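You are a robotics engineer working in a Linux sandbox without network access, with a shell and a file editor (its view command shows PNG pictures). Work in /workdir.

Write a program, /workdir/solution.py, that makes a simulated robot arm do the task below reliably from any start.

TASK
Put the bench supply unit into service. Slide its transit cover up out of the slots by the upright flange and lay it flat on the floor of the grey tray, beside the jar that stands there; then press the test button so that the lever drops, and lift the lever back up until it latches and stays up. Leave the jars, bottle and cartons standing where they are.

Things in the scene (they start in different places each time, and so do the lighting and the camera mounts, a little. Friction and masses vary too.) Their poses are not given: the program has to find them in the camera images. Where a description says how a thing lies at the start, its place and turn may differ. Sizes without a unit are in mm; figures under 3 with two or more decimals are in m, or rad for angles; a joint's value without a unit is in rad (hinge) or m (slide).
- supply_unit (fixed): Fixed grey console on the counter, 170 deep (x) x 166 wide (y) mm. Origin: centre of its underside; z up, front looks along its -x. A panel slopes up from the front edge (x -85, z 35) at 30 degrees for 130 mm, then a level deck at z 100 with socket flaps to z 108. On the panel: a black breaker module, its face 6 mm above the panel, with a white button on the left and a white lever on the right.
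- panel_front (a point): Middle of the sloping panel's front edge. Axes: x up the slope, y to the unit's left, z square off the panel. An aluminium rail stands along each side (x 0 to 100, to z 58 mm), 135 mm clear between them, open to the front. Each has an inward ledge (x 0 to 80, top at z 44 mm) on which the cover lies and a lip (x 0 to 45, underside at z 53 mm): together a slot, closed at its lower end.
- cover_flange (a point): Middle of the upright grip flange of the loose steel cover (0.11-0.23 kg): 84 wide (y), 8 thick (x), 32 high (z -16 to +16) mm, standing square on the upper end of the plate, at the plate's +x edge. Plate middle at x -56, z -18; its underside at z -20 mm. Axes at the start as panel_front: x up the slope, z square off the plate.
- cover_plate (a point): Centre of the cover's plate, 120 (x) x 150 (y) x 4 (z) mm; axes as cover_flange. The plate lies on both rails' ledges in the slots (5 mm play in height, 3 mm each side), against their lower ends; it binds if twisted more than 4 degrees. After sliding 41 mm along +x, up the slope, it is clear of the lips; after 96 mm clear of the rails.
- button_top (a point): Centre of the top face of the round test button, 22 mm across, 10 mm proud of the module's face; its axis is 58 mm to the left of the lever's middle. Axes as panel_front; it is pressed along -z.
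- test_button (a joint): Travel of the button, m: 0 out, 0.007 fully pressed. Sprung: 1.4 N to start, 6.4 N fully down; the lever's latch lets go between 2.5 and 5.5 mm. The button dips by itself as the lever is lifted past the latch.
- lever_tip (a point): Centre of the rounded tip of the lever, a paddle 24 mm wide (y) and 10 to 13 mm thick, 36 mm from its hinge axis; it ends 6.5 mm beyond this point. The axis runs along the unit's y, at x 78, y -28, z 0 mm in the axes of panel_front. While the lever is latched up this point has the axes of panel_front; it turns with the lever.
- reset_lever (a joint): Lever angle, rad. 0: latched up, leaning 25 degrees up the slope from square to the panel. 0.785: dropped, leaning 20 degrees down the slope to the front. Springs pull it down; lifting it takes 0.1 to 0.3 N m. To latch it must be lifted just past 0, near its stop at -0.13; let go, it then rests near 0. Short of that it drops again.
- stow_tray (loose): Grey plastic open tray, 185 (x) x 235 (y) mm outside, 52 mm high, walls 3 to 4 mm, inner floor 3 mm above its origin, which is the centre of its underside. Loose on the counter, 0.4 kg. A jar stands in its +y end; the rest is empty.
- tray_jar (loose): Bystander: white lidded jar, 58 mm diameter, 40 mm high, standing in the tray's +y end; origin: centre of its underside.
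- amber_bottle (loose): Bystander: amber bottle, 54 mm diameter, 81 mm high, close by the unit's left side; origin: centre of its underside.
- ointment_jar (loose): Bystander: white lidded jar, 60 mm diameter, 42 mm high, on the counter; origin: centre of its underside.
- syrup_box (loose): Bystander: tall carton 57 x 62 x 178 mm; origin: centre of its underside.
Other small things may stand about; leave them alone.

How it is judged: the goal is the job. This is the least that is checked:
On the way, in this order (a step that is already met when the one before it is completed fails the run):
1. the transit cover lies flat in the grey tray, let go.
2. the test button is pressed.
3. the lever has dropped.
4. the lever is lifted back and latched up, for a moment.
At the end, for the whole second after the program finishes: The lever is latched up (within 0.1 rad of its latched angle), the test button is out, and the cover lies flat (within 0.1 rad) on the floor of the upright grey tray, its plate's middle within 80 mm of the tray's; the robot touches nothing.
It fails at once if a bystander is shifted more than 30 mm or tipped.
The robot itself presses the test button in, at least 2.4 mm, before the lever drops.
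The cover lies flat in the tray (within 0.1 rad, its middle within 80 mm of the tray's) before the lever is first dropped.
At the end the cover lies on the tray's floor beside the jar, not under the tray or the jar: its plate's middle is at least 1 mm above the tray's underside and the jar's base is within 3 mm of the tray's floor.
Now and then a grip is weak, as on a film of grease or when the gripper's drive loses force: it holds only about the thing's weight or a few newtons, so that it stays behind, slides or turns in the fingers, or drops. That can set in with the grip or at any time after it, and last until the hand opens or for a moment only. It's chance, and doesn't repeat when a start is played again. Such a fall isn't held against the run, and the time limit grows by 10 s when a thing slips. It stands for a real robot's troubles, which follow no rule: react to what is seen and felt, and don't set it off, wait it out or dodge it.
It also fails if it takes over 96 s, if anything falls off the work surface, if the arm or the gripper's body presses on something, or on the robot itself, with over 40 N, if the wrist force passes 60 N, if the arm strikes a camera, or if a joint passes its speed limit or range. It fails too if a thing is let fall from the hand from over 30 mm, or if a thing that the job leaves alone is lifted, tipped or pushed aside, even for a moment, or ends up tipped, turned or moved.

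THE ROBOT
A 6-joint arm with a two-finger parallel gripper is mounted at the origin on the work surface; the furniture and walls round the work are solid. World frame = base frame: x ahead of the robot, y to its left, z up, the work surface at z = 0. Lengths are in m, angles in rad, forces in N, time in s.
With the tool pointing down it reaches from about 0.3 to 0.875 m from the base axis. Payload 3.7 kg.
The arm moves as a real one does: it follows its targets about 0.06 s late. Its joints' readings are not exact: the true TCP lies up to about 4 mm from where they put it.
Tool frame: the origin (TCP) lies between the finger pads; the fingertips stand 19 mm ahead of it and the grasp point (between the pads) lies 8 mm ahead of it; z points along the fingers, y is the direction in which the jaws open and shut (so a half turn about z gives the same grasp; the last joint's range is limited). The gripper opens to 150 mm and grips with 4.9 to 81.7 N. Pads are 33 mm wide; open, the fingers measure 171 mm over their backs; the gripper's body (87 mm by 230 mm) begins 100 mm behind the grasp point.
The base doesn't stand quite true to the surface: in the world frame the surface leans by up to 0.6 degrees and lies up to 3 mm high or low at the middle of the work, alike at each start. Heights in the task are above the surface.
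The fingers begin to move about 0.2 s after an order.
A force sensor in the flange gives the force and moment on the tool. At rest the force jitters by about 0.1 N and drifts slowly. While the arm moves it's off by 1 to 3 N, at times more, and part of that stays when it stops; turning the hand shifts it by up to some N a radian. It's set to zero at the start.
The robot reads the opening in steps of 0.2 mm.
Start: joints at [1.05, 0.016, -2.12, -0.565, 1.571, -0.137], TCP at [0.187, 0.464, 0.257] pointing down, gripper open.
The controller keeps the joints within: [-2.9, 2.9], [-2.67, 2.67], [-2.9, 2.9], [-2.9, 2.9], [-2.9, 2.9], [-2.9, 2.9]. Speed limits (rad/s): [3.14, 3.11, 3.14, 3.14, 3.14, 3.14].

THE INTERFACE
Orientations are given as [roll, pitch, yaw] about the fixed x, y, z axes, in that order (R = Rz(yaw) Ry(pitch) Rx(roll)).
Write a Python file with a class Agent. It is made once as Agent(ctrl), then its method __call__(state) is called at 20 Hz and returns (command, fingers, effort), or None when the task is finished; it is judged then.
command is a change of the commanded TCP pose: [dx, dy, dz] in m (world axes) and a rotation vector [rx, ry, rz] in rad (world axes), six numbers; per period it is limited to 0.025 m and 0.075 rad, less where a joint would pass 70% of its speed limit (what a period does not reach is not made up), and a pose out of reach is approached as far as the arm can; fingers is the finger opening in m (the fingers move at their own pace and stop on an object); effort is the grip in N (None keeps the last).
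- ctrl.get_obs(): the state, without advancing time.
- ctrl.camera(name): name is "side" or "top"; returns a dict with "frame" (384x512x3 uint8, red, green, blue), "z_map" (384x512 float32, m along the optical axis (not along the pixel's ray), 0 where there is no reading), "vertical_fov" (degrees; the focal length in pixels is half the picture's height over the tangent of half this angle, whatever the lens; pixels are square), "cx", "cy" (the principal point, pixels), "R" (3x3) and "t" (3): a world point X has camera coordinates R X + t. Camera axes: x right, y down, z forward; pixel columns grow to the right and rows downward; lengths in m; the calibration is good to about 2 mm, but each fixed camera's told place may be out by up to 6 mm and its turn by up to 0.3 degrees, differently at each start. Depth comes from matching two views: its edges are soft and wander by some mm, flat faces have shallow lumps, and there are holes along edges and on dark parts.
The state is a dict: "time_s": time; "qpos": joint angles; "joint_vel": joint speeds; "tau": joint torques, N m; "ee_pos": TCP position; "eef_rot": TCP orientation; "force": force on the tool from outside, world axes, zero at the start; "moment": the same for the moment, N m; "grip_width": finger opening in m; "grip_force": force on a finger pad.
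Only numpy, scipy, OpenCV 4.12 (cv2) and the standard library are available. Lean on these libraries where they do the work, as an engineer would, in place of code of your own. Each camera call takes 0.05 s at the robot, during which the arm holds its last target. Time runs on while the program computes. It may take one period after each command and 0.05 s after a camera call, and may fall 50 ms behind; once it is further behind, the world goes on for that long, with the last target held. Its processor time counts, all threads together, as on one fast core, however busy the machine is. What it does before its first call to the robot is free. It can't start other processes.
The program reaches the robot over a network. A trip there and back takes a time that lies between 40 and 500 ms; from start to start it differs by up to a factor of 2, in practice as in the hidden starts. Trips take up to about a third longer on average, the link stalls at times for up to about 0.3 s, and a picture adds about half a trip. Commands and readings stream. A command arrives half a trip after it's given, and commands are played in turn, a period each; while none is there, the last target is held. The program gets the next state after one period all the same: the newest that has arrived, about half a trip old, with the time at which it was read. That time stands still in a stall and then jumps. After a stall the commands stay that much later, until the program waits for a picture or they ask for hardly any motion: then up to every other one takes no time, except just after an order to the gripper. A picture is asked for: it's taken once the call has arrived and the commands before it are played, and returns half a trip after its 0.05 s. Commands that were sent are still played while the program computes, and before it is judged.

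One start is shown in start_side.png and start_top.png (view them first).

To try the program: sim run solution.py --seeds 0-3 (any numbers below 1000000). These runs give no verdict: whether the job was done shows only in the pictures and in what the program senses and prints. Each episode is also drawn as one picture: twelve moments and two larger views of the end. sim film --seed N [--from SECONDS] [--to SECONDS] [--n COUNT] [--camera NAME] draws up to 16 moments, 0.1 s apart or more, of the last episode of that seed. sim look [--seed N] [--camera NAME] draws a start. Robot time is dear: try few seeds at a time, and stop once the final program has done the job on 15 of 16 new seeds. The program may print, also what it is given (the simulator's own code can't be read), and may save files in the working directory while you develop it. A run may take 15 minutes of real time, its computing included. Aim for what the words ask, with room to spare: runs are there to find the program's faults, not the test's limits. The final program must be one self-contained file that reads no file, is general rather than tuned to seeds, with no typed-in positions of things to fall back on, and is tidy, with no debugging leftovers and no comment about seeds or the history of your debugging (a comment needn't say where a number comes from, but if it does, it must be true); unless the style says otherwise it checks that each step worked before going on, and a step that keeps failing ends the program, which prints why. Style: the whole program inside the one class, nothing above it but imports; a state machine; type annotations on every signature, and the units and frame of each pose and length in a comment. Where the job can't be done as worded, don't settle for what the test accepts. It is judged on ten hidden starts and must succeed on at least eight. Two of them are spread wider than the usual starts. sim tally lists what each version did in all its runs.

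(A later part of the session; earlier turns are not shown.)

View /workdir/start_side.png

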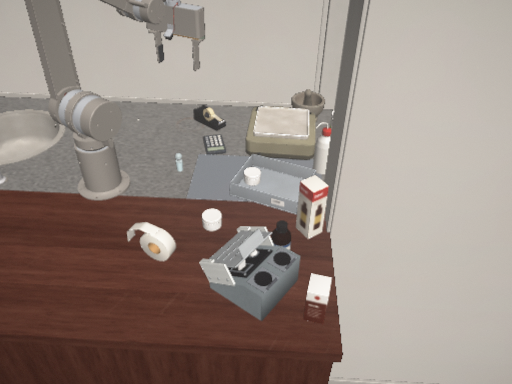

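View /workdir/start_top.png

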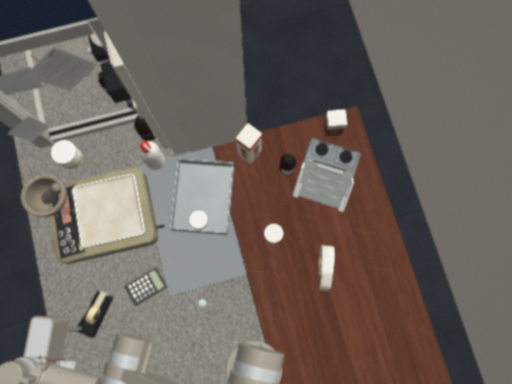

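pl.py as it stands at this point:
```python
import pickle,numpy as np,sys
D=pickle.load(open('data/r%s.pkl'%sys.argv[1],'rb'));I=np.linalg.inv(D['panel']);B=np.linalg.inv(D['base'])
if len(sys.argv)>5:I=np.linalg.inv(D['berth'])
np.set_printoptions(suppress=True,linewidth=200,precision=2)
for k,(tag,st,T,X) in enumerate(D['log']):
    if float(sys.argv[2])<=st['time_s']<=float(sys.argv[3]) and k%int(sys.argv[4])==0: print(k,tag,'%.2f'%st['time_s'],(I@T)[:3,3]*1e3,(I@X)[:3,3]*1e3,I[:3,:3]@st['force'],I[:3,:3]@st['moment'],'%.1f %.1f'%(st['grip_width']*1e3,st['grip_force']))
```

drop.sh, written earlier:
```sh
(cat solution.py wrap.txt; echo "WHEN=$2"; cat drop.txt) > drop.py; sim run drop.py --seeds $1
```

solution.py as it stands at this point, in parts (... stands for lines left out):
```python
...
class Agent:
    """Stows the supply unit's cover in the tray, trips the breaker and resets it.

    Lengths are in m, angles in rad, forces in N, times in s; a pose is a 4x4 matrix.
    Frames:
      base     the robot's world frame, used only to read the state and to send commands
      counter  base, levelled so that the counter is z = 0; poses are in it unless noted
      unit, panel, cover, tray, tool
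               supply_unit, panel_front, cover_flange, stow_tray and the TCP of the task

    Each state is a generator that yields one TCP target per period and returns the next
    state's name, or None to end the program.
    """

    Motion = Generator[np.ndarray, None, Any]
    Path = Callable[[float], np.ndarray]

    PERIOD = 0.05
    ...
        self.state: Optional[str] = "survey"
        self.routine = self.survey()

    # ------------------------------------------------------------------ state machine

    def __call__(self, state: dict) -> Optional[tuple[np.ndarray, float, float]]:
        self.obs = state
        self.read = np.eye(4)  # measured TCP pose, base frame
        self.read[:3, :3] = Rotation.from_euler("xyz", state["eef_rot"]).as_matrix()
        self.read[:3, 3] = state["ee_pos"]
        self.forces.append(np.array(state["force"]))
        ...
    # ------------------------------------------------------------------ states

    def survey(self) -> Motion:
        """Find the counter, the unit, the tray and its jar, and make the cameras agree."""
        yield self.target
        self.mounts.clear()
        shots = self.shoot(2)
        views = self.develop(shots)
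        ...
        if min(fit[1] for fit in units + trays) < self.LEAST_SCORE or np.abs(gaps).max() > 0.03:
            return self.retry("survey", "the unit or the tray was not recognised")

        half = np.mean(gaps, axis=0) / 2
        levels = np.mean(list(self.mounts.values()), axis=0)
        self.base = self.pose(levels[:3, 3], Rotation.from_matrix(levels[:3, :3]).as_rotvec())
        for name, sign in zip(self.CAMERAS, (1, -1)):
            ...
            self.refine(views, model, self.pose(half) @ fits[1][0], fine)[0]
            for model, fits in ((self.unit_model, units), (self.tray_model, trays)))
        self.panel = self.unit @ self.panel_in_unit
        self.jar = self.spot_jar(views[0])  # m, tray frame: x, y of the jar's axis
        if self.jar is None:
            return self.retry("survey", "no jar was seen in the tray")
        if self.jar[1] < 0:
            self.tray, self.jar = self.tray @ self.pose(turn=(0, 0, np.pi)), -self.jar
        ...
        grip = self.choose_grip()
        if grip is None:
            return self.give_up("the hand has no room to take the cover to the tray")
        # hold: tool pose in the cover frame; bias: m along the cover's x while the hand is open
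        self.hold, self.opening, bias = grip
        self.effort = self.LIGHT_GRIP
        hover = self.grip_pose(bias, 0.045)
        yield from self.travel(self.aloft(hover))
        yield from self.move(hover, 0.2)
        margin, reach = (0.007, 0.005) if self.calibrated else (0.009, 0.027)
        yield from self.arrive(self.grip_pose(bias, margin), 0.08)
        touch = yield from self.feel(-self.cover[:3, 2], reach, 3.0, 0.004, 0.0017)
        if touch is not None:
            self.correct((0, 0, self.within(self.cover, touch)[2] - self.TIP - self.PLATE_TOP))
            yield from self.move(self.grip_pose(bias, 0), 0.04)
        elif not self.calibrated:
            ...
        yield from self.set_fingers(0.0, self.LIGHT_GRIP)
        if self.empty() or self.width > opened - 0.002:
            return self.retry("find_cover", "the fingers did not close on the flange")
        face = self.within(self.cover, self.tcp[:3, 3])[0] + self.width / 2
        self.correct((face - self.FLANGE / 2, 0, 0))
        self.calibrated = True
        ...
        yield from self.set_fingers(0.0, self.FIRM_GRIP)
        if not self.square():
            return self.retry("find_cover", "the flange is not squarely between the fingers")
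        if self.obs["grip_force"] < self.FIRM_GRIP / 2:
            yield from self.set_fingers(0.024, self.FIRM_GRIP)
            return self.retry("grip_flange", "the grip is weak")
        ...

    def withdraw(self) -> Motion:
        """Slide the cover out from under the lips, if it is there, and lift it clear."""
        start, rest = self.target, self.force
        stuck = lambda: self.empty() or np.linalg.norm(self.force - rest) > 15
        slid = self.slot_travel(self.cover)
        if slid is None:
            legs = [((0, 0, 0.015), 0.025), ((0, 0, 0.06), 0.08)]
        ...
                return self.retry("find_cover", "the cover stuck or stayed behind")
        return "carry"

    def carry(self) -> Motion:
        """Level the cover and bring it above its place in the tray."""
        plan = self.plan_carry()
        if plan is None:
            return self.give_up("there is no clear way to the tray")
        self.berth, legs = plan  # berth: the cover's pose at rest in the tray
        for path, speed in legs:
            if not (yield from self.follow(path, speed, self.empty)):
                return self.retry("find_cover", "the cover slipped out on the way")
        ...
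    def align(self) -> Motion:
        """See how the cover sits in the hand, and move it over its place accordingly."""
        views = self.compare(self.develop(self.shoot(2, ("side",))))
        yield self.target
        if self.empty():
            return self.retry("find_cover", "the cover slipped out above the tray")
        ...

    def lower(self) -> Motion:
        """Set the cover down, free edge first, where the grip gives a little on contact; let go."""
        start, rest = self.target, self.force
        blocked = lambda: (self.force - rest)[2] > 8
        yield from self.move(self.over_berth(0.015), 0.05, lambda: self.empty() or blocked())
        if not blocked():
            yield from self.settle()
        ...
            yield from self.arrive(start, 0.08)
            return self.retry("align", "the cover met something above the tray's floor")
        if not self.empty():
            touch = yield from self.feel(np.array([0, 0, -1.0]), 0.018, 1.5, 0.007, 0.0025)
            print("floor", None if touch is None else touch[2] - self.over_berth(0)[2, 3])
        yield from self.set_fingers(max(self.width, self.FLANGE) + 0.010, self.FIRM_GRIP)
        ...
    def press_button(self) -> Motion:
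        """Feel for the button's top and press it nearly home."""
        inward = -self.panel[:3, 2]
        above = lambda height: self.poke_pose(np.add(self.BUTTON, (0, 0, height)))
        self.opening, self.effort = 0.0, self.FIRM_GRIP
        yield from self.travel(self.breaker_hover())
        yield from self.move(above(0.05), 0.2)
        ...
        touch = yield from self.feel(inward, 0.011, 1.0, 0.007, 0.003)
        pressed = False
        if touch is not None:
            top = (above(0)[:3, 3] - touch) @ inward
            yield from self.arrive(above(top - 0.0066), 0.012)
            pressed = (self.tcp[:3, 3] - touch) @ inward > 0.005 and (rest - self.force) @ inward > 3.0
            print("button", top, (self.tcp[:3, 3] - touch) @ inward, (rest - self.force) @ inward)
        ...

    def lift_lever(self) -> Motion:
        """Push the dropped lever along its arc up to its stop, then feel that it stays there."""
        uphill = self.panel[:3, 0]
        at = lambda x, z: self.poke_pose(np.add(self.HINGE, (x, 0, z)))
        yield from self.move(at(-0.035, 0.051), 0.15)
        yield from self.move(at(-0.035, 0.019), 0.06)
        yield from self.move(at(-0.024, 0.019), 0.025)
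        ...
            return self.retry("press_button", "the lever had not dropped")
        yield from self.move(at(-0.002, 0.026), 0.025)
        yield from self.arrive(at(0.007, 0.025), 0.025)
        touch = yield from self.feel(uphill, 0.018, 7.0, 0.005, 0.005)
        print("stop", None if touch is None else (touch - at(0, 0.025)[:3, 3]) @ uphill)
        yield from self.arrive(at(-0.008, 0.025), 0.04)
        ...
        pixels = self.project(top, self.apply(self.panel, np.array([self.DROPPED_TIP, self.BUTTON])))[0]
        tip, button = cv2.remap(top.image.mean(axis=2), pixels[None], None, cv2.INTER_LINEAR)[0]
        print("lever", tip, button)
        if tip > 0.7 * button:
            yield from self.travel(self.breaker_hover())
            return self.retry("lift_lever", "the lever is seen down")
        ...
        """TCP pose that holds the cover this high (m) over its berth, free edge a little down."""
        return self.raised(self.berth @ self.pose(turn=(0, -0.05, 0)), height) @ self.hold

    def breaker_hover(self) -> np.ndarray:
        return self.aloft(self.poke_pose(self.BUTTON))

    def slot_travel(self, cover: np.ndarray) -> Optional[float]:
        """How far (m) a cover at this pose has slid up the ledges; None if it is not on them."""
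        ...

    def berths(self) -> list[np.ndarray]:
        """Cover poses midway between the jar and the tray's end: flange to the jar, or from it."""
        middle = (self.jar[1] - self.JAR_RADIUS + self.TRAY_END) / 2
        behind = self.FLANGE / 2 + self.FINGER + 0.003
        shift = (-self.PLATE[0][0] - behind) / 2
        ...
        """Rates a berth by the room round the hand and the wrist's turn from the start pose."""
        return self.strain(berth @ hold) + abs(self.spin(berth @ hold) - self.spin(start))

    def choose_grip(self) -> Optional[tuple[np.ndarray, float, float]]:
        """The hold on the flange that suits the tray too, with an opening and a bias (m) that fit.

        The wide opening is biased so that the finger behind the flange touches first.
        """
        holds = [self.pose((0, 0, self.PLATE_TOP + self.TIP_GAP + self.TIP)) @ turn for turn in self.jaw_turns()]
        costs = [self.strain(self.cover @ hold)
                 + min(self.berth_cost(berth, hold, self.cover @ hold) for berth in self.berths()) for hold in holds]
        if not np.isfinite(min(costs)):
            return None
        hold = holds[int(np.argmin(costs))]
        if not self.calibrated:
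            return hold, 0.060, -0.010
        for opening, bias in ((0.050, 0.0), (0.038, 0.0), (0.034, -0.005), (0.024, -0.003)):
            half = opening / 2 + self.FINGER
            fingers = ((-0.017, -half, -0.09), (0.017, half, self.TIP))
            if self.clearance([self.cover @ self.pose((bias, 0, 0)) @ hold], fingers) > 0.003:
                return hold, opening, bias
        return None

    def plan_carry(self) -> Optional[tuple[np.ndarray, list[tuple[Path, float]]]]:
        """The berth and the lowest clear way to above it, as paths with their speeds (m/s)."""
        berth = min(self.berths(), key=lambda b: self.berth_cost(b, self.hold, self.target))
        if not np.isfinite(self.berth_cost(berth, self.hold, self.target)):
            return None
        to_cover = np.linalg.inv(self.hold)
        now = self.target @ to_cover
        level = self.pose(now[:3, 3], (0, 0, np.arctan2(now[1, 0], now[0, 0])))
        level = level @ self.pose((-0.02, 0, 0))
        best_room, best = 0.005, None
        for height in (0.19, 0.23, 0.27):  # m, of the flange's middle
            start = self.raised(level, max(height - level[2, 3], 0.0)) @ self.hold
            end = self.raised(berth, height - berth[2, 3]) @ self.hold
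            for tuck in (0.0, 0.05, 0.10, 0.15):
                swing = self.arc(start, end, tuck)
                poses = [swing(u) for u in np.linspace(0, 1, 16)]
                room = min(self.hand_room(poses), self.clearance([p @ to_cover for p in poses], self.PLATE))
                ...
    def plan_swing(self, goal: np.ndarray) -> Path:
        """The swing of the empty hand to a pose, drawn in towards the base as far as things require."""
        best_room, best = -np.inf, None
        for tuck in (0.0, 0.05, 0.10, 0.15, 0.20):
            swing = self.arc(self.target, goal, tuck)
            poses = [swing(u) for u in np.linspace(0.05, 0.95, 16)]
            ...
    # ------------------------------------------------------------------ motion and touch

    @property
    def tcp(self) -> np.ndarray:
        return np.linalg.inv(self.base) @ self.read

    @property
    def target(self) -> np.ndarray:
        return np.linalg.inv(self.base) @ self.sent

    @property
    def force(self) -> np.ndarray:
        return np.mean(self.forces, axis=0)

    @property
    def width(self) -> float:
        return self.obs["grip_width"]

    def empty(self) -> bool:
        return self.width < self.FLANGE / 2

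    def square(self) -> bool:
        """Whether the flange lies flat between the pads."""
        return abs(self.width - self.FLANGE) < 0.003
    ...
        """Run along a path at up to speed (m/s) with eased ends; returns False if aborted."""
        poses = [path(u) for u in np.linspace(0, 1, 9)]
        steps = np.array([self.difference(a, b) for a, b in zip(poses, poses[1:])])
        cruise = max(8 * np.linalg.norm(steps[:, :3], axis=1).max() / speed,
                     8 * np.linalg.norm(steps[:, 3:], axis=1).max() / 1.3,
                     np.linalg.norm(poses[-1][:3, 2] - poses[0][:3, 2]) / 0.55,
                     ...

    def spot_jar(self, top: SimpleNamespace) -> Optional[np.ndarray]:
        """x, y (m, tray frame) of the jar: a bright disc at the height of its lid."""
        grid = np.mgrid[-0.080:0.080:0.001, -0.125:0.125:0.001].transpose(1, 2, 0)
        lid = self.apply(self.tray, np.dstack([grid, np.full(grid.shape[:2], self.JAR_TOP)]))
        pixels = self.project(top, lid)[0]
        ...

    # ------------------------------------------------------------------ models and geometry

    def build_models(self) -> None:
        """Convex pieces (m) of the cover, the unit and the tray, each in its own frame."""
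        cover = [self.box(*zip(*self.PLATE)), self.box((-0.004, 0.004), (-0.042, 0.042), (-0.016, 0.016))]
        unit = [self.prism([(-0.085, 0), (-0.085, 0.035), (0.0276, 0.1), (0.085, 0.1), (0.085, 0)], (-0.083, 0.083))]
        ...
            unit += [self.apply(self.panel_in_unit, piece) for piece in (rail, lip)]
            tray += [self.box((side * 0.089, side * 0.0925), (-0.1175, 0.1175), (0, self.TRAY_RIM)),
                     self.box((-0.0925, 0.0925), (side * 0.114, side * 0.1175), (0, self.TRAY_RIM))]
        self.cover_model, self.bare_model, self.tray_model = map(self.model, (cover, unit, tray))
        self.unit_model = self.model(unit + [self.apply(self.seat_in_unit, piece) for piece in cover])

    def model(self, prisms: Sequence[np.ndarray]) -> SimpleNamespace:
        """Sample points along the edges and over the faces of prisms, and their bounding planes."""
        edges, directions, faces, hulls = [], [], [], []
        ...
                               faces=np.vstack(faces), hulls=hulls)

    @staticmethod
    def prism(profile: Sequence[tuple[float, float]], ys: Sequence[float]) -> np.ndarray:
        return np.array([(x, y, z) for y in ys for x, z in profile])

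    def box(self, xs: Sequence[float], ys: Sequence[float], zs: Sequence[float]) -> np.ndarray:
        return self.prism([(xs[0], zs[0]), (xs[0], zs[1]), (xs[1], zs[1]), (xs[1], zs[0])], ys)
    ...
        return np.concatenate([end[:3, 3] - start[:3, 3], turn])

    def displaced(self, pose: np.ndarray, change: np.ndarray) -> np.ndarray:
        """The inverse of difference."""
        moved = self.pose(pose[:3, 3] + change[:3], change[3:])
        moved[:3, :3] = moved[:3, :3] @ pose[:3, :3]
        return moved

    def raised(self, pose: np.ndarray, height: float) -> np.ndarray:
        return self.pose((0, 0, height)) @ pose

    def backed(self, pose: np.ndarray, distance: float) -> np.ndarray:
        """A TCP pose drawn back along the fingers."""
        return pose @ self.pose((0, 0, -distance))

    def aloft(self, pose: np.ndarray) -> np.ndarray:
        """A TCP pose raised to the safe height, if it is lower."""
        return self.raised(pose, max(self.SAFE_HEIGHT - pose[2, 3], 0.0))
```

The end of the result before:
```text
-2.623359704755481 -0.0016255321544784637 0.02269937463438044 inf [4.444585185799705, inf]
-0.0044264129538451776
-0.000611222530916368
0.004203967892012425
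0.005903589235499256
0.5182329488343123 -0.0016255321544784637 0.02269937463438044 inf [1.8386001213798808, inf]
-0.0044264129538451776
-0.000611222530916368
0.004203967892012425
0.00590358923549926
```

```bash
cd /workdir; python3 - <<'E'
s=open('solution.py').read()
def rep(a,b):
    global s
    assert s.count(a)>=1,a
    s=s.replace(a,b)
def between(a,b,new):
    global s
    i=s.index(a);j=s.index(b,i);s=s[:i]+new+s[j:]
between("    def choose_grip(","    def plan_carry(",'''    def choose_grip(self) -> Optional[tuple[np.ndarray, float, float]]:
        """The hold on the flange that suits the tray too, with an opening and a bias (m) that fit.

        The hand is rolled on the flange only where it would be cramped otherwise. The first
        opening is biased so that the finger behind the flange touches first.
        """
        openings = ((0.050, 0.0), (0.038, 0.0), (0.034, -0.005), (0.024, -0.003))
        best_cost, best = np.inf, None
        for roll in (0.0, -0.25, 0.25, -0.5, 0.5):
            if best_cost < 24 * abs(roll):
                break
            tips = self.pose((0, 0, self.PLATE_TOP + self.TIP_GAP + self.PAD / 2 * np.sin(abs(roll))), (roll, 0, 0))
            for turn in self.jaw_turns():
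                hold = self.backed(tips @ turn, self.TIP)
                grip = self.cover @ hold
                cost = 24 * abs(roll) + self.strain(grip) + min(self.berth_cost(b, hold, grip) for b in self.berths())
                for opening, bias in openings if self.calibrated else ((0.060, -0.010),):
                    half = opening / 2 + self.FINGER
                    fingers = ((-self.PAD / 2, -half, self.BODY[1][2]), (self.PAD / 2, half, self.TIP))
                    if cost < best_cost and self.clearance([self.cover @ self.pose((bias, 0, 0)) @ hold], fingers) > 0.003:
                        best_cost, best = cost, (hold, opening, bias)
        return best

''')
rep("""    WRIST = ""","""    PAD = 0.033              # m, width of a finger
    WRIST = """)
rep("self.within(self.cover, touch)[2] - self.TIP - self.PLATE_TOP))","self.within(self.cover, touch)[2] - self.hold[2, 3] + self.TIP_GAP))")
rep("""        touch = yield from self.feel(-self.cover""","""        self.unloaded = self.force  # the sensor's reading with the hand free at the flange
        touch = yield from self.feel(-self.cover""")
rep("""        start, rest = self.target, self.force
        stuck = lambda: self.empty() or np.linalg.norm(self.force - rest) > 15
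""","""        start = self.target
        load = lambda: np.linalg.norm(self.force - self.unloaded)
        limit = max(20.0, load() + 8.0)
        stuck = lambda: self.empty() or load() > limit
""")
open('solution.py','w').write(s)
E
bash drop.sh 22 "('carry',48,.016,8)" > o1.txt & 
sleep 3; (cat solution.py wrap.txt; echo "WHEN=('carry',40,.0082,1)"; cat drop.txt) > drop2.py; sim run drop2.py --seeds 23 > o2.txt; wait; cat o1.txt o2.txt
```

```text
seed 22: ran (76.82 s, 2.88 s of it while the program computed)
  peaks (forces smoothed over 0.04 s; joint_speed as a share of its limit): {'wrist_N': 30.91, 'joint_speed': 0.38}
  printed:
    swing room 0.056 0.0
    correct [ 0.      0.     -0.0013]
    correct [0.0008 0.     0.    ]
    carry room 0.03932025433746861
    23.1 s: the cover slipped out on the way; going to 'find_cover'
    swing room 0.123 0.0
    found 0.8302757124592082 [ 0.456 -0.109  0.048  0.29   0.425  0.63 ] None
    swing room 0.053 0.0
    correct [0.0001 0.     0.    ]
    carry room 0.053919907226637934
    align [ 1.2  0.3  0.  -0.   0.  -0. ] 0.739259984243508 [ 1.2 -0.  -1.  19.3 -0.   0. ] 0.7520109819330003
    floor 0.008029162074696207
    swing room 0.067 0.0
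    stowed [-1.6  0.   0.4 -7.1 -3.   0.6] 0.6670125138876198
    button -0.0007731037753000805 0.006394656334746181 5.802488592768053
    stop 0.010524313008703063
    swing room 0.048 0.0
    lever 73.708336 243.71875
    75.0 s: the cover is stowed and the lever is latched
    TAG 18072062 reach_flange 0.0, grip_flange 14.1, withdraw 16.1, carry 19.2, find_cover 23.1, reach_flange 26.5, grip_flange 36.9, withdraw 38.6, carry 40.1, align 45.2, lower 46.4, check_cover 51.4, press_button 56.1, lift_lever 62.7, check_lever 70.5, None 75.0
    qmax [1.05 0.67 2.58 1.92 1.83 1.5 ] jar [-0.012  0.076] unit [ 0.538 -0.361] tray [0.482 0.021]
seed 22 drawn, picture: /workdir/pics/film_41_22.png
1 run
seed 23: ran (57.12 s, 2.79 s of it while the program computed)
  peaks (forces smoothed over 0.04 s; joint_speed as a share of its limit): {'wrist_N': 31.84, 'joint_speed': 0.4}
  printed:
    swing room 0.104 0.0
    correct [0.     0.     0.0001]
    correct [0.0065 0.     0.    ]
    17.8 s: the grip is weak; going to 'grip_flange'
    correct [0.0002 0.     0.    ]
    carry room 0.03781707419536823
    align [ 5.1  3.6  0.   0.  -0.  -0. ] 0.7444072404218538 [ 5.1  3.5 -0.3  6.   0.   0. ] 0.745474182249289
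    floor 0.008142761826769783
    swing room 0.07 0.0
    stowed [ -1.4   2.1  -4.   34.2 -16.6  -5.1] 0.6472623992693163
    button -7.753112595265792e-05 0.006413232904159858 5.517762115755961
    stop 0.010842563585764383
    swing room 0.108 0.0
    lever 126.37499 244.17708
    55.2 s: the cover is stowed and the lever is latched
    TAG 20867145 reach_flange 0.0, grip_flange 13.1, grip_flange 17.8, withdraw 19.2, carry 22.2, align 27.0, lower 28.2, check_cover 33.3, press_button 36.5, lift_lever 43.6, check_lever 51.8, None 55.2
    qmax [1.05 0.67 2.64 2.16 1.57 1.21] jar [0.001 0.077] unit [ 0.54  -0.055] tray [ 0.466 -0.374]
seed 23 drawn, picture: /workdir/pics/film_42_23.png
1 run
```

```bash
cd /workdir; python3 pl.py 20867145 13.5 19.5 5
(cat solution.py wrap.txt; cat <<'E'
_B2=Agent
class Agent(_B2):
    n=0;skipped=False
    def enter(s,n):
        if n=='lift_lever' and not s.skipped: s.skipped=True;n='check_lever'
        _B2.enter(s,n)
    def choose_grip(s):
        return _B2.choose_grip(s)
    def withdraw(s):
        if s.n==0:
            s.n=1
            yield from s.set_fingers(.012,24)
            yield from s.arrive(s.grip_pose(0,0)@s.pose((0,0,-.014),(0,.15,0)),.03)
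            yield from s.set_fingers(0,24)
        return (yield from _B2.withdraw(s))
E
) > drop2.py; sim run drop2.py --seeds 25
```

```text
195 grip_flange 13.50 [110.   0.  72.] [110.88  -0.06  71.37] [ 1.98 -1.45  2.5 ] [0.01 0.63 0.05] 60.1 0.0
200 grip_flange 13.80 [110.   0.  72.] [110.58   0.15  72.44] [ 1.62 -1.    1.69] [-0.    0.62  0.04] 50.3 0.0
205 grip_flange 14.03 [110.   0.  72.] [111.94   0.05  72.83] [11.84 -0.1   2.87] [ 0.35 -1.71 -0.01] 37.1 5.0
210 grip_flange 14.28 [108.75   0.    72.  ] [105.43   0.05  72.82] [11.73 -0.19  2.83] [ 0.35 -1.72 -0.01] 37.1 5.0
215 grip_flange 14.55 [116.25   0.    72.  ] [107.21   0.11  72.96] [11.15 -0.72  2.88] [ 0.13 -1.64 -0.05] 33.4 5.0
220 grip_flange 14.80 [120.   0.  72.] [115.13   0.14  73.27] [11.35 -0.68  2.7 ] [ 0.02 -1.71 -0.06] 17.6 5.0
225 grip_flange 15.05 [120.   0.  72.] [120.13   0.21  72.68] [ 5.38 -1.89  1.72] [-0.12 -0.15 -0.08] 8.0 5.0
230 grip_flange 15.29 [120.   0.  72.] [120.16   0.26  72.44] [ 6.35 -0.68  2.45] [ 0.01 -0.43 -0.06] 8.0 4.1
235 grip_flange 15.52 [120.   0.  72.] [120.16   0.2   72.29] [ 6.42 -0.62  2.8 ] [ 0.04 -0.45 -0.07] 8.0 4.1
240 grip_flange 15.79 [120.   0.  72.] [120.14   0.15  72.23] [ 6.41 -0.7   2.84] [ 0.05 -0.48 -0.05] 8.0 4.1
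245 grip_flange 16.03 [120.   0.  72.] [120.15   0.13  72.22] [ 6.26 -0.77  2.28] [ 0.   -0.43 -0.06] 8.0 4.1
250 grip_flange 16.29 [120.   0.  72.] [120.14   0.14  72.24] [ 6.16 -0.86  2.39] [-0.01 -0.39 -0.07] 8.0 4.1
255 grip_flange 16.55 [120.   0.  72.] [120.15   0.12  72.24] [ 6.02 -0.9   2.27] [-0.01 -0.39 -0.08] 8.0 4.1
260 grip_flange 16.78 [120.   0.  72.] [120.15   0.13  72.24] [ 6.08 -0.98  2.18] [-0.02 -0.39 -0.09] 8.0 4.1
265 grip_flange 17.03 [120.   0.  72.] [120.14   0.12  72.23] [ 6.15 -1.02  2.32] [-0.02 -0.39 -0.07] 8.0 4.1
270 grip_flange 17.28 [120.   0.  72.] [120.16   0.14  72.24] [ 6.44 -0.93  2.35] [-0.01 -0.39 -0.09] 8.0 4.1
275 grip_flange 17.55 [120.   0.  72.] [119.49   0.4   71.9 ] [ 1.39 -0.6   2.4 ] [0.   0.65 0.03] 18.7 0.0
280 grip_flange 17.80 [120.   0.  72.] [119.49   0.41  71.9 ] [ 1.45 -0.66  2.42] [0.01 0.65 0.02] 24.1 0.0
285 grip_flange 18.04 [120.   0.  72.] [119.48   0.39  71.89] [ 1.42 -0.56  2.46] [0.   0.66 0.02] 24.1 0.0
290 grip_flange 18.29 [120.   0.  72.] [119.49   0.41  71.9 ] [ 1.54 -0.62  2.39] [-0.01  0.66  0.01] 24.1 0.0
295 grip_flange 18.51 [120.   0.  72.] [120.13   0.39  72.15] [ 4.42 -0.28  2.01] [ 0.12 -0.08 -0.09] 8.0 5.0
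300 grip_flange 18.77 [120.16   0.    72.  ] [120.12   0.37  72.14] [ 4.64 -0.48  1.73] [ 0.13 -0.08 -0.09] 8.0 5.0
305 grip_flange 19.02 [120.16   0.    72.  ] [120.13   0.38  72.14] [ 4.73 -0.65  1.7 ] [ 0.13 -0.1  -0.08] 8.0 5.0
310 withdraw 19.29 [120.82   0.    73.33] [120.16   0.41  72.17] [5.01 0.4  1.48] [ 0.38 -0.22 -0.36] 8.0 24.0
seed 25: ran (60.89 s, 1.78 s of it while the program computed)
  peaks (forces smoothed over 0.04 s; joint_speed as a share of its limit): {'wrist_N': 24.57, 'joint_speed': 0.44}
  printed:
    swing room 0.105 0.0
    correct [0.     0.     0.0042]
    correct [0.0051 0.     0.    ]
    carry room 0.04253028760794543
    align [ 1.8 -8.1  0.  -0.  -0.  -0. ] 0.5561301477542854 [   1.8   -8.5  -10.7 -135.3   -0.    -0. ] 0.6527708219175378
    floor 0.008184091048289842
    swing room 0.059 0.0
    stowed [ 1.9  4.  -2.4  3.5 20.7 -1.8] 0.6153940489616947
    button -0.0006367596294096029 0.006427149809540571 6.002341819759278
    swing room 0.114 0.0
    lever 232.17708 213.0892
    swing room 0.111 0.0
    46.8 s: the lever is seen down; going to 'lift_lever'
    stop 0.01014583851885924
    swing room 0.113 0.0
    lever 72.75521 213.71419
    59.0 s: the cover is stowed and the lever is latched
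    TAG 6996409 reach_flange 0.0, grip_flange 11.3, withdraw 13.5, carry 19.0, align 23.8, lower 25.1, check_cover 30.5, press_button 33.6, check_lever 40.6, lift_lever 46.8, check_lever 55.6, None 59.0
    qmax [1.05 0.7  2.69 2.29 1.69 1.52] jar [0.022 0.075] unit [0.548 0.004] tray [ 0.51  -0.323]
seed 25 drawn, picture: /workdir/pics/film_43_25.png
1 run
```

```bash
cd /workdir; python3 - <<'E'
import re
s=open('solution.py').read()
def rep(a,b):
    global s
    assert s.count(a)>=1,a
    s=s.replace(a,b)
def between(a,b,new):
    global s
    i=s.index(a);j=s.index(b,i);s=s[:i]+new+s[j:]
s=re.sub(r'        print\("align".*\n.*\n','',s)
s=re.sub(r' +print\("(floor|stowed|found|button|stop|lever|carry room|swing room|correct|resync)".*\n','',s)
between("    PERIOD =","    # ------------------------------------------------------------------ state machine",'''    PERIOD = 0.05                           # s
    CAMERAS = ("top", "side")
    MAX_VISITS = 5                          # entries into one state before the program gives up
    LEAST_SCORE = 0.33                      # fit score below which a thing counts as not seen
    CELL = 0.004                            # m, cell of the height maps
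    AREA = ((0.15, -0.75), (0.90, 0.65))    # m, counter frame: x, y corners of the height maps

    # The arm and the hand.
    TIP = 0.019                             # m, tool frame: z of the fingertips
    FINGER = 0.0105                         # m, thickness of a finger
    PAD = 0.033                             # m, width of a finger
    WRIST = 0.258                           # m, tool frame: the fifth joint lies this far along -z
    ARM_OFFSET = 0.068                      # m, from the base axis to the plane the wrist lies in
    SAFE_HEIGHT = 0.26                      # m, counter frame: z of the TCP in swings of the empty hand
    LEAST_RADIUS = 0.38                     # m, from the base axis: such swings are drawn in no further
    SPIN_LIMIT = 2.75                       # rad, planning limit of the last joint
    LIGHT_GRIP, FIRM_GRIP = 5.0, 24.0       # N
    PAD_TOUCH = 0.4                         # N on a finger pad that counts as contact
    # m, tool frame: opposite corners of boxes round the gripper's body, the fingers at their
    # widest near the flange, and (with the last joint at zero) the wrist's link.
    BODY = ((-0.050, -0.115, -0.200), (0.050, 0.115, -0.092))
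    FINGERS = ((-0.020, -0.045, -0.092), (0.020, 0.045, 0.019))
    WRIST_LINK = ((-0.270, -0.100, -0.320), (0.055, 0.100, -0.200))

    # The cover and the tray.
    FLANGE = 0.008                          # m, thickness of the flange
    PLATE = ((-0.116, -0.075, -0.020), (0.004, 0.075, -0.016))  # m, cover frame: opposite corners
    PLATE_TOP = -0.016                      # m, cover frame: z of the plate's upper face
    PLATE_MIDDLE = (-0.056, 0.0, -0.018)    # m, cover frame
    TIP_GAP = 0.005                         # m, fingertips above the plate while the flange is held
    TRAY_FLOOR = 0.003                      # m, tray frame: z of the floor
    TRAY_RIM = 0.052                        # m, tray frame: z of the rim
    TRAY_END = -0.114                       # m, tray frame: y of the inside of the empty end
    JAR_RADIUS = 0.029                      # m
    JAR_TOP = 0.043                         # m, tray frame: z of the jar's lid

    # The unit.
    SEAT = (0.120, 0.0, 0.064)              # m, panel frame: the flange's middle with the cover home
    SLIDE = 0.053                           # m, panel frame: along x, takes the cover well past the lips
    BUTTON = (0.076, 0.030, 0.016)          # m, panel frame: middle of the button's top
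    HINGE = (0.078, -0.028, 0.0)            # m, panel frame: middle of the lever's axis
    DROPPED_TIP = (0.066, -0.028, 0.034)    # m, panel frame: the lever's tip when dropped
    POKE_LEAN = 0.35                        # rad, of the hand at the breaker, from square towards upright

    def __init__(self, ctrl: Any) -> None:
        self.ctrl = ctrl
        self.rng = np.random.default_rng(0)
        self.panel_in_unit = self.pose((-0.085, 0, 0.035), (0, -np.pi / 6, 0))  # unit frame
        self.seat_in_unit = self.panel_in_unit @ self.pose(self.SEAT)           # unit frame
        self.cover_model, self.bare_model, self.unit_model, self.tray_model = self.build_models()

        # The robot.
        self.obs: dict = {}
        self.read = np.eye(4)                    # measured TCP pose, base frame
        self.sent: Optional[np.ndarray] = None   # last TCP target, base frame
        self.forces: deque = deque(maxlen=4)     # N, base frame: latest forces on the tool
        self.unloaded = np.zeros(3)              # N, base frame: reading with the hand free at the flange
        self.opening = 0.15                      # m, ordered finger opening
        self.effort = self.FIRM_GRIP             # N, ordered grip

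        # The scene, as the cameras and touch find it.
        self.base = np.eye(4)                    # pose of the counter frame in the base frame
        self.calibrated = False                  # whether touch has corrected that pose
        self.mounts: dict[str, np.ndarray] = {}  # pose of the counter frame in each camera's told world
        self.before: list[SimpleNamespace] = []  # the survey's views
        self.clutter = np.zeros((0, 3))          # m, counter frame: points on things to keep clear of
        self.jar: Optional[np.ndarray] = None    # m, tray frame: x, y of the jar's axis
        self.unit = self.panel = self.tray = self.cover = np.eye(4)  # poses, counter frame
        self.berth = np.eye(4)                   # counter frame: the cover's pose at rest in the tray
        self.home = np.eye(4)                    # counter frame: the TCP's start pose, out of the view
        self.hold = np.eye(4)                    # cover frame: the tool's pose while it grips

        self.visits: Counter = Counter()
        self.trouble = ""
        self.state: Optional[str] = "survey"
        self.routine = self.survey()

''')
rep('''    Each state is a generator that yields one TCP target per period and returns the next
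    state's name, or None to end the program.
''','''    Each state is a generator that yields one TCP target per period and returns the next
    state's name, or None to end the program:
      survey > reach_flange > grip_flange > withdraw > carry > align > lower > check_cover
             > press_button > lift_lever > check_lever
    A cover that slips or is not seen in the tray leads to find_cover, and back to reach_flange.
''')
rep("        self.read = np.eye(4)  # measured TCP pose, base frame\n","")
rep("  # m, tray frame: x, y of the jar's axis\n        if self.jar is None","\n        if self.jar is None")
rep("        # hold: tool pose in the cover frame; bias: m along the cover's x while the hand is open\n        self.hold, self.opening, bias = grip\n","        self.hold, self.opening, bias = grip  # bias: m, cover frame, along x while the hand is open\n")
rep("  # the sensor's reading with the hand free at the flange\n        touch","\n        touch")
rep("  # berth: the cover's pose at rest in the tray\n        for","\n        for")
rep("        margin, reach = (","        # m, cover frame: how far above the grip the search starts, and how far down it goes\n        margin, reach = (")
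rep("        face = self.within(","        # m, cover frame: x of the flange's rear face, where the finger has stopped\n        face = self.within(")
rep("        half = np.mean(gaps, axis=0) / 2\n","        half = np.mean(gaps, axis=0) / 2  # m, counter frame: each camera takes half their disagreement\n")
between('''        if self.obs["grip_force"] < self.FIRM_GRIP / 2:''',"    def carry(",'''        if self.weak():
            yield from self.set_fingers(3 * self.FLANGE, self.FIRM_GRIP)
            return self.retry("grip_flange", "the grip is weak")
        return "withdraw"

    def withdraw(self) -> Motion:
        """Slide the cover out from under the lips, if it is there, and lift it clear."""
        start = self.target
        limit = max(20.0, np.linalg.norm(self.force - self.unloaded) + 8.0)  # N

        def failing() -> bool:
            return bool(self.empty() or np.linalg.norm(self.force - self.unloaded) > limit)

        def uphill(x: float, z: float) -> np.ndarray:
            """The start pose shifted along the panel's x and z (m)."""
            return self.pose(self.panel[:3, :3] @ (x, 0, z)) @ start

        slid = self.slot_travel(self.cover)
        if slid is None:
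            legs = [(self.raised(start, 0.015), 0.025), (self.raised(start, 0.06), 0.08)]
        else:
            out = max(self.SLIDE - slid, 0.002)  # m, panel frame: left to slide along x
            yield from self.move(uphill(0.001, 0.002), 0.02)
            yield from self.move(uphill(out, 0.002), 0.028, lambda: failing() or self.weak())
            if self.weak() and not self.empty():
                yield from self.arrive(start, 0.028)
                yield from self.set_fingers(self.width + 2 * self.FLANGE, self.FIRM_GRIP)
                return self.retry("grip_flange", "the grip went weak in the slots")
            legs = [(uphill(out, 0.002), 0.028), (uphill(out, 0.035), 0.06)]
        for goal, speed in legs:
            if not (yield from self.move(goal, speed, failing)):
                yield from self.move(self.tcp, 0.06)
                return self.retry("find_cover", "the cover stuck or stayed behind")
        return "carry"

''')
rep('''        blocked = lambda: (self.force - rest)[2] > 8
''','''
        def blocked() -> bool:
            return bool((self.force - rest)[2] > 8.0)

''')
rep("            touch = yield from self.feel(np.array([0, 0, -1.0])","            yield from self.feel(np.array([0, 0, -1.0])")
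rep('''        above = lambda height: self.poke_pose(np.add(self.BUTTON, (0, 0, height)))
''','''
        def above(height: float) -> np.ndarray:
            """TCP pose with the fingertips this high (m, panel frame) over the button's top."""
            return self.poke_pose(np.add(self.BUTTON, (0, 0, height)))

''')
rep("top = (above(0)[:3, 3] - touch) @ inward\n","top = (above(0)[:3, 3] - touch) @ inward  # m, panel frame: z of the felt top over the seen one\n")
rep('''        uphill = self.panel[:3, 0]
        at = lambda x, z: self.poke_pose(np.add(self.HINGE, (x, 0, z)))
''','''        def at(x: float, z: float) -> np.ndarray:
            """TCP pose with the fingertips' edge at x, z (m, panel frame) from the lever's axis."""
            return self.poke_pose(np.add(self.HINGE, (x, 0, z)))

''')
rep("touch = yield from self.feel(uphill, 0.018","yield from self.feel(self.panel[:3, 0], 0.018")
rep("tip > 0.7 * button","tip > 0.78 * button")
rep('''    def square(self)''','''    def weak(self) -> bool:
        return self.obs["grip_force"] < self.FIRM_GRIP / 2

    def square(self)''')
rep('''        level = level @ self.pose((-0.02, 0, 0))
        best_room''','''        inward = -np.array([now[0, 3], now[1, 3], 0]) / np.hypot(now[0, 3], now[1, 3])
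        best_room''')
between("        for height in (0.19, 0.23","                swing = self.arc(start",'''        for height in (0.19, 0.23, 0.27):  # m, counter frame: z of the flange's middle
            end = self.raised(berth, height - berth[2, 3]) @ self.hold
            for tuck in (0.0, 0.05, 0.10, 0.15):  # m, towards the base
                start = self.pose(inward * (0.02 + tuck / 3)) @ self.aloft(level, height) @ self.hold
''')
rep('''    def aloft(self, pose: np.ndarray) -> np.ndarray:
        """A TCP pose raised to the safe height, if it is lower."""
        return self.raised(pose, max(self.SAFE_HEIGHT - pose[2, 3], 0.0))''','''    def aloft(self, pose: np.ndarray, height: float = SAFE_HEIGHT) -> np.ndarray:
        """A pose raised to this z (m, counter frame), if it is lower."""
        return self.raised(pose, max(height - pose[2, 3], 0.0))''')
rep('''    def build_models(self) -> None:
        """Convex pieces (m) of the cover, the unit and the tray, each in its own frame."""''','''    def build_models(self) -> tuple[SimpleNamespace, ...]:
        """The cover, the bare unit, the unit with its cover, and the tray; m, each in its own frame."""''')
between("        self.cover_model, self.bare_model, self.tray_model = map","    def model(",'''        covered = unit + [self.apply(self.seat_in_unit, piece) for piece in cover]
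        return tuple(self.model(pieces) for pieces in (cover, unit, covered, tray))

''')
rep('''        """Find the counter, the unit, the tray and its jar, and make the cameras agree."""
        yield self.target
''','''        """Find the counter, the unit, the tray and its jar, and make the cameras agree."""
        yield self.target
''')
rep('''        yield self.target
        if self.empty():''','''        yield self.target  # for readings newer than the pictures
        if self.empty():''')
rep('''    Lengths are in m, angles in rad, forces in N, times in s; a pose is a 4x4 matrix.
''','''    Lengths are in m, speeds in m/s, angles in rad, forces in N, times in s; a pose is a 4x4 matrix.
''')
rep("The inverse of difference.","A pose after a shift (m) and a rotation vector (rad); the inverse of difference.")
rep('''    def raised(self, pose: np.ndarray, height: float) -> np.ndarray:
''','''    def raised(self, pose: np.ndarray, height: float) -> np.ndarray:
        """A pose shifted up the counter frame's z (m)."""
''')
rep("drawn back along the fingers.","drawn back (m) along the tool frame's -z.")
rep('''    def tcp(self) -> np.ndarray:
''','''    def tcp(self) -> np.ndarray:
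        """Measured TCP pose, counter frame."""
''')
rep('''    def target(self) -> np.ndarray:
''','''    def target(self) -> np.ndarray:
        """Last commanded TCP pose, counter frame."""
''')
rep('''    def force(self) -> np.ndarray:
''','''    def force(self) -> np.ndarray:
        """Smoothed force on the tool (N, base frame); only its changes can be trusted."""
''')
rep('''    def width(self) -> float:
''','''    def width(self) -> float:
        """Measured finger opening (m)."""
''')
rep('''    def breaker_hover(self) -> np.ndarray:
''','''    def breaker_hover(self) -> np.ndarray:
        """TCP pose at the safe height above the button."""
''')
rep('''    def prism(profile: Sequence[tuple[float, float]], ys: Sequence[float]) -> np.ndarray:
''','''    def prism(profile: Sequence[tuple[float, float]], ys: Sequence[float]) -> np.ndarray:
        """Corners (m) of an x, z profile drawn out between two values of y."""
''')
rep('''        cruise = max(''','''        # s at full speed, within the limits on travel, turning, tilting and the last joint (rad/s)
        cruise = max(''')
rep("        openings = ((0.050","        # m: finger opening, and bias along the cover frame's x\n        openings = ((0.050")
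rep("        middle = (self.jar[1]","        # m, tray frame, along y: the free floor's middle; what sticks out behind the flange's\n        # middle; and the flange's offset that centres plate and finger together\n        middle = (self.jar[1]")
rep("for tuck in (0.0, 0.05, 0.10, 0.15, 0.20):","for tuck in (0.0, 0.05, 0.10, 0.15, 0.20):  # m, towards the base")
rep("        grid = np.mgrid[-0.080","        # m, tray frame: x, y in steps of 1 mm\n        grid = np.mgrid[-0.080")
open('solution.py','w').write(s)
E
awk 'length>120{print FILENAME": "FNR": "length}' solution.py; grep -n "print(" solution.py; wc -l solution.py; sed -n 100,420p solution.py
```

```text
solution.py: 460: 123
solution.py: 872: 121
138:        print(f"{self.obs['time_s']:.1f} s: {why}; going to '{name}'")
142:        print(f"{self.obs['time_s']:.1f} s: giving up, {why}")
376:        print(f"{self.obs['time_s']:.1f} s: the cover is stowed and the lever is latched")
1027 solution.py
        self.home = np.eye(4)                    # counter frame: the TCP's start pose, out of the view
        self.hold = np.eye(4)                    # cover frame: the tool's pose while it grips

        self.visits: Counter = Counter()
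        self.trouble = ""
        self.state: Optional[str] = "survey"
        self.routine = self.survey()

    # ------------------------------------------------------------------ state machine

    def __call__(self, state: dict) -> Optional[tuple[np.ndarray, float, float]]:
        self.obs = state
        self.read[:3, :3] = Rotation.from_euler("xyz", state["eef_rot"]).as_matrix()
        self.read[:3, 3] = state["ee_pos"]
        self.forces.append(np.array(state["force"]))
        if self.sent is None:
            self.sent = self.read.copy()
        while self.state is not None:
            try:
                target = next(self.routine)
            except StopIteration as ended:
                self.enter(ended.value)
                continue
            goal = self.base @ target
            command, self.sent = self.difference(self.sent, goal), goal
            return command, self.opening, self.effort
        return None

    def enter(self, name: Optional[str]) -> None:
        self.visits[name] += 1
        if self.visits[name] > self.MAX_VISITS:
            name = self.give_up(f"'{name}' keeps failing: {self.trouble}")
        self.state = name
        if name is not None:
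            self.routine = getattr(self, name)()

    def retry(self, name: str, why: str) -> str:
        self.trouble = why
        print(f"{self.obs['time_s']:.1f} s: {why}; going to '{name}'")
        return name

    def give_up(self, why: str) -> None:
        print(f"{self.obs['time_s']:.1f} s: giving up, {why}")

    # ------------------------------------------------------------------ states

    def survey(self) -> Motion:
        """Find the counter, the unit, the tray and its jar, and make the cameras agree."""
        yield self.target
        self.mounts.clear()
        shots = self.shoot(2)
        views = self.develop(shots)
        units = self.fit_standing(views, self.unit_model, self.spot_unit(views[0]))
        trays = self.fit_standing(views, self.tray_model, self.spot_tray(views))
        gaps = [(top[0] - side[0])[:3, 3] for top, side in (units, trays)]
        if min(fit[1] for fit in units + trays) < self.LEAST_SCORE or np.abs(gaps).max() > 0.03:
            return self.retry("survey", "the unit or the tray was not recognised")

        half = np.mean(gaps, axis=0) / 2  # m, counter frame: each camera takes half their disagreement
        levels = np.mean(list(self.mounts.values()), axis=0)
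        self.base = self.pose(levels[:3, 3], Rotation.from_matrix(levels[:3, :3]).as_rotvec())
        for name, sign in zip(self.CAMERAS, (1, -1)):
            self.mounts[name] = self.mounts[name] @ self.pose(sign * half)
        self.before = views = self.develop(shots)
        fine = (0.002, 0.002, 0, 0, 0, 0.01)
        self.unit, self.tray = (
            self.refine(views, model, self.pose(half) @ fits[1][0], fine)[0]
            for model, fits in ((self.unit_model, units), (self.tray_model, trays)))
        self.panel = self.unit @ self.panel_in_unit
        self.jar = self.spot_jar(views[0])
        if self.jar is None:
            return self.retry("survey", "no jar was seen in the tray")
        if self.jar[1] < 0:
            self.tray, self.jar = self.tray @ self.pose(turn=(0, 0, np.pi)), -self.jar
        self.clutter = self.map_clutter(views)
        self.home = self.target
        self.cover = self.unit @ self.seat_in_unit
        return "reach_flange"

    def reach_flange(self) -> Motion:
        """Straddle the flange and bring the fingertips down to just above the plate."""
        grip = self.choose_grip()
        if grip is None:
            return self.give_up("the hand has no room to take the cover to the tray")
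        self.hold, self.opening, bias = grip  # bias: m, cover frame, along x while the hand is open
        self.effort = self.LIGHT_GRIP
        hover = self.grip_pose(bias, 0.045)
        yield from self.travel(self.aloft(hover))
        yield from self.move(hover, 0.2)
        # m, cover frame: how far above the grip the search starts, and how far down it goes
        margin, reach = (0.007, 0.005) if self.calibrated else (0.009, 0.027)
        yield from self.arrive(self.grip_pose(bias, margin), 0.08)
        self.unloaded = self.force
        touch = yield from self.feel(-self.cover[:3, 2], reach, 3.0, 0.004, 0.0017)
        if touch is not None:
            self.correct((0, 0, self.within(self.cover, touch)[2] - self.hold[2, 3] + self.TIP_GAP))
            yield from self.move(self.grip_pose(bias, 0), 0.04)
        elif not self.calibrated:
            return self.retry("find_cover", "the plate was not where it was seen")
        return "grip_flange"

    def grip_flange(self) -> Motion:
        """Gauge the flange with the finger behind it, centre on it and grip."""
        opened = self.opening
        yield from self.set_fingers(0.0, self.LIGHT_GRIP)
        if self.empty() or self.width > opened - 0.002:
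            return self.retry("find_cover", "the fingers did not close on the flange")
        # m, cover frame: x of the flange's rear face, where the finger has stopped
        face = self.within(self.cover, self.tcp[:3, 3])[0] + self.width / 2
        self.correct((face - self.FLANGE / 2, 0, 0))
        self.calibrated = True
        yield from self.arrive(self.grip_pose(0, 0), 0.03)
        yield from self.set_fingers(0.0, self.FIRM_GRIP)
        if not self.square():
            return self.retry("find_cover", "the flange is not squarely between the fingers")
        if self.weak():
            yield from self.set_fingers(3 * self.FLANGE, self.FIRM_GRIP)
            return self.retry("grip_flange", "the grip is weak")
        return "withdraw"

    def withdraw(self) -> Motion:
        """Slide the cover out from under the lips, if it is there, and lift it clear."""
        start = self.target
        limit = max(20.0, np.linalg.norm(self.force - self.unloaded) + 8.0)  # N

        def failing() -> bool:
            return bool(self.empty() or np.linalg.norm(self.force - self.unloaded) > limit)

        def uphill(x: float, z: float) -> np.ndarray:
            """The start pose shifted along the panel's x and z (m)."""
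            return self.pose(self.panel[:3, :3] @ (x, 0, z)) @ start

        slid = self.slot_travel(self.cover)
        if slid is None:
            legs = [(self.raised(start, 0.015), 0.025), (self.raised(start, 0.06), 0.08)]
        else:
            out = max(self.SLIDE - slid, 0.002)  # m, panel frame: left to slide along x
            yield from self.move(uphill(0.001, 0.002), 0.02)
            yield from self.move(uphill(out, 0.002), 0.028, lambda: failing() or self.weak())
            if self.weak() and not self.empty():
                yield from self.arrive(start, 0.028)
                yield from self.set_fingers(self.width + 2 * self.FLANGE, self.FIRM_GRIP)
                return self.retry("grip_flange", "the grip went weak in the slots")
            legs = [(uphill(out, 0.002), 0.028), (uphill(out, 0.035), 0.06)]
        for goal, speed in legs:
            if not (yield from self.move(goal, speed, failing)):
                yield from self.move(self.tcp, 0.06)
                return self.retry("find_cover", "the cover stuck or stayed behind")
        return "carry"

    def carry(self) -> Motion:
        """Level the cover and bring it above its place in the tray."""
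        plan = self.plan_carry()
        if plan is None:
            return self.give_up("there is no clear way to the tray")
        self.berth, legs = plan
        for path, speed in legs:
            if not (yield from self.follow(path, speed, self.empty)):
                return self.retry("find_cover", "the cover slipped out on the way")
        yield from self.confirm()
        return "align"

    def align(self) -> Motion:
        """See how the cover sits in the hand, and move it over its place accordingly."""
        views = self.compare(self.develop(self.shoot(2, ("side",))))
        yield self.target  # for readings newer than the pictures
        if self.empty():
            return self.retry("find_cover", "the cover slipped out above the tray")
        if self.square():
            self.hold = np.linalg.inv(self.spot_held_cover(views)) @ self.tcp
        yield from self.move(self.over_berth(self.TRAY_RIM + 0.015), 0.05)
        return "lower"

    def lower(self) -> Motion:
        """Set the cover down, free edge first, where the grip gives a little on contact; let go."""
        start, rest = self.target, self.force

        def blocked() -> bool:
            return bool((self.force - rest)[2] > 8.0)

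        yield from self.move(self.over_berth(0.015), 0.05, lambda: self.empty() or blocked())
        if not blocked():
            yield from self.settle()
        if blocked():
            yield from self.arrive(start, 0.08)
            return self.retry("align", "the cover met something above the tray's floor")
        if not self.empty():
            yield from self.feel(np.array([0, 0, -1.0]), 0.018, 1.5, 0.007, 0.0025)
        yield from self.set_fingers(max(self.width, self.FLANGE) + 0.010, self.FIRM_GRIP)
        yield from self.move(self.backed(self.target, 0.045), 0.08)
        return "check_cover"

    def check_cover(self) -> Motion:
        """From above the unit, see that the cover lies flat in the tray."""
        self.opening = 0.0
        yield from self.travel(self.breaker_hover())
        views = self.compare(self.develop(self.shoot(2)))
        seen, score = self.refine(views, self.cover_model, self.berth, (0.005, 0.005, 0.002, 0.03, 0.03, 0.03))
        if score < self.LEAST_SCORE or not self.stowed(seen):
            return self.retry("find_cover", "the cover is not seen flat in the tray")
        return "press_button"

    def find_cover(self) -> Motion:
        """Clear the view and look for the cover wherever it has come to lie."""
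        if self.width > self.FLANGE / 2 and self.opening < self.width:
            yield from self.set_fingers(self.width + 0.012, self.FIRM_GRIP)
        yield from self.move(self.backed(self.target, 0.035), 0.1)
        yield from self.travel(self.home)
        views = self.develop(self.shoot(2))
        self.tray = self.refine(views, self.tray_model, self.tray, (0.002, 0.002, 0, 0, 0, 0.015))[0]
        self.cover, score = self.spot_cover(self.compare(views))
        if score < self.LEAST_SCORE:
            return self.retry("find_cover", "the cover is not in sight with its flange up")
        if self.stowed(self.cover):
            return "press_button"
        slid = self.slot_travel(self.cover)
        seated = self.panel @ self.pose((self.SEAT[0] + max(slid or 0.0, 0.0), 0, self.SEAT[2]))
        if slid is not None and np.linalg.norm(self.difference(seated, self.cover)[3:]) < 0.1:
            self.cover = seated
        return "reach_flange"

    def press_button(self) -> Motion:
        """Feel for the button's top and press it nearly home."""
        inward = -self.panel[:3, 2]

        def above(height: float) -> np.ndarray:
            """TCP pose with the fingertips this high (m, panel frame) over the button's top."""
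            return self.poke_pose(np.add(self.BUTTON, (0, 0, height)))

        self.opening, self.effort = 0.0, self.FIRM_GRIP
        yield from self.travel(self.breaker_hover())
        yield from self.move(above(0.05), 0.2)
        yield from self.arrive(above(0.005), 0.08)
        rest = self.force
        touch = yield from self.feel(inward, 0.011, 1.0, 0.007, 0.003)
        pressed = False
        if touch is not None:
            top = (above(0)[:3, 3] - touch) @ inward  # m, panel frame: z of the felt top over the seen one
            yield from self.arrive(above(top - 0.0066), 0.012)
            pressed = (self.tcp[:3, 3] - touch) @ inward > 0.005 and (rest - self.force) @ inward > 3.0
        yield from self.move(above(0.035), 0.08)
        return "lift_lever" if pressed else self.retry("press_button", "the button did not go down")

    def lift_lever(self) -> Motion:
        """Push the dropped lever along its arc up to its stop, then feel that it stays there."""
        def at(x: float, z: float) -> np.ndarray:
            """TCP pose with the fingertips' edge at x, z (m, panel frame) from the lever's axis."""
            return self.poke_pose(np.add(self.HINGE, (x, 0, z)))

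        yield from self.move(at(-0.035, 0.051), 0.15)
        yield from self.move(at(-0.035, 0.019), 0.06)
        yield from self.move(at(-0.024, 0.019), 0.025)
        yield from self.arrive(at(-0.008, 0.024), 0.025)
        if self.obs["grip_force"] < self.PAD_TOUCH:
            yield from self.move(at(-0.008, 0.06), 0.1)
            return self.retry("press_button", "the lever had not dropped")
        yield from self.move(at(-0.002, 0.026), 0.025)
        yield from self.arrive(at(0.007, 0.025), 0.025)
        yield from self.feel(self.panel[:3, 0], 0.018, 7.0, 0.005, 0.005)
        yield from self.arrive(at(-0.008, 0.025), 0.04)
        if self.obs["grip_force"] > self.PAD_TOUCH:
            yield from self.move(at(-0.035, 0.019), 0.04)
            yield from self.move(at(-0.035, 0.051), 0.1)
            return self.retry("lift_lever", "the lever did not latch")
        yield from self.move(at(-0.008, 0.06), 0.1)
        return "check_lever"

    def check_lever(self) -> Motion:
        """With the arm out of the way, see that no white paddle lies where a dropped lever would."""
        yield from self.travel(self.home)
        top = self.develop(self.shoot(1, ("top",)))[0]
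        pixels = self.project(top, self.apply(self.panel, np.array([self.DROPPED_TIP, self.BUTTON])))[0]
        tip, button = cv2.remap(top.image.mean(axis=2), pixels[None], None, cv2.INTER_LINEAR)[0]
        if tip > 0.78 * button:
            yield from self.travel(self.breaker_hover())
            return self.retry("lift_lever", "the lever is seen down")
        print(f"{self.obs['time_s']:.1f} s: the cover is stowed and the lever is latched")
        return None

    # ------------------------------------------------------------------ planning

    def grip_pose(self, along: float, above: float) -> np.ndarray:
        """TCP pose that holds the flange, shifted along the cover's x and z (m)."""
        return self.cover @ self.pose((along, 0, above)) @ self.hold

    def over_berth(self, height: float) -> np.ndarray:
        """TCP pose that holds the cover this high (m) over its berth, free edge a little down."""
        return self.raised(self.berth @ self.pose(turn=(0, -0.05, 0)), height) @ self.hold

    def breaker_hover(self) -> np.ndarray:
        """TCP pose at the safe height above the button."""
        return self.aloft(self.poke_pose(self.BUTTON))

    def slot_travel(self, cover: np.ndarray) -> Optional[float]:
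        """How far (m) a cover at this pose has slid up the ledges; None if it is not on them."""
        x, y, z = self.within(self.panel, self.apply(cover, np.array([self.PLATE[0][0], 0, self.PLATE_MIDDLE[2]])))
        along = cover[:3, 0] @ self.panel[:3, 0] > 0.95
        return x - 0.004 if along and -0.01 < x < 0.08 and abs(y) < 0.02 and z < 0.054 else None

    def stowed(self, cover: np.ndarray) -> bool:
        """Whether a cover at this pose is on the tray's floor; on the rim or the jar it leans far more."""
        middle = self.within(self.tray, self.apply(cover, np.array(self.PLATE_MIDDLE)))
        return bool(np.hypot(*middle[:2]) < 0.075 and middle[2] < 0.015 and cover[2, 2] > np.cos(0.16))

    def poke_pose(self, point: Sequence[float]) -> np.ndarray:
        """TCP pose with the shut fingertips' uphill edge at a point (m, panel frame)."""
        edge = self.panel @ self.pose(point, (0, self.POKE_LEAN, 0))
        options = [edge @ self.pose((-self.FINGER, 0, self.TIP)) @ turn for turn in self.jaw_turns()]
        return min(options, key=lambda option: abs(self.spin(option)))

    def jaw_turns(self) -> list[np.ndarray]:
        """The two tool orientations that point along a frame's -z, jaws along its x."""
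        return [self.pose(turn=np.pi * np.array([1, sign, 0]) / np.sqrt(2)) for sign in (1, -1)]

    def berths(self) -> list[np.ndarray]:
        """Cover poses midway between the jar and the tray's end: flange to the jar, or from it."""
        # m, tray frame, along y: the free floor's middle; what sticks out behind the flange's
        # middle; and the flange's offset that centres plate and finger together
        middle = (self.jar[1] - self.JAR_RADIUS + self.TRAY_END) / 2
        behind = self.FLANGE / 2 + self.FINGER + 0.003
        shift = (-self.PLATE[0][0] - behind) / 2
```

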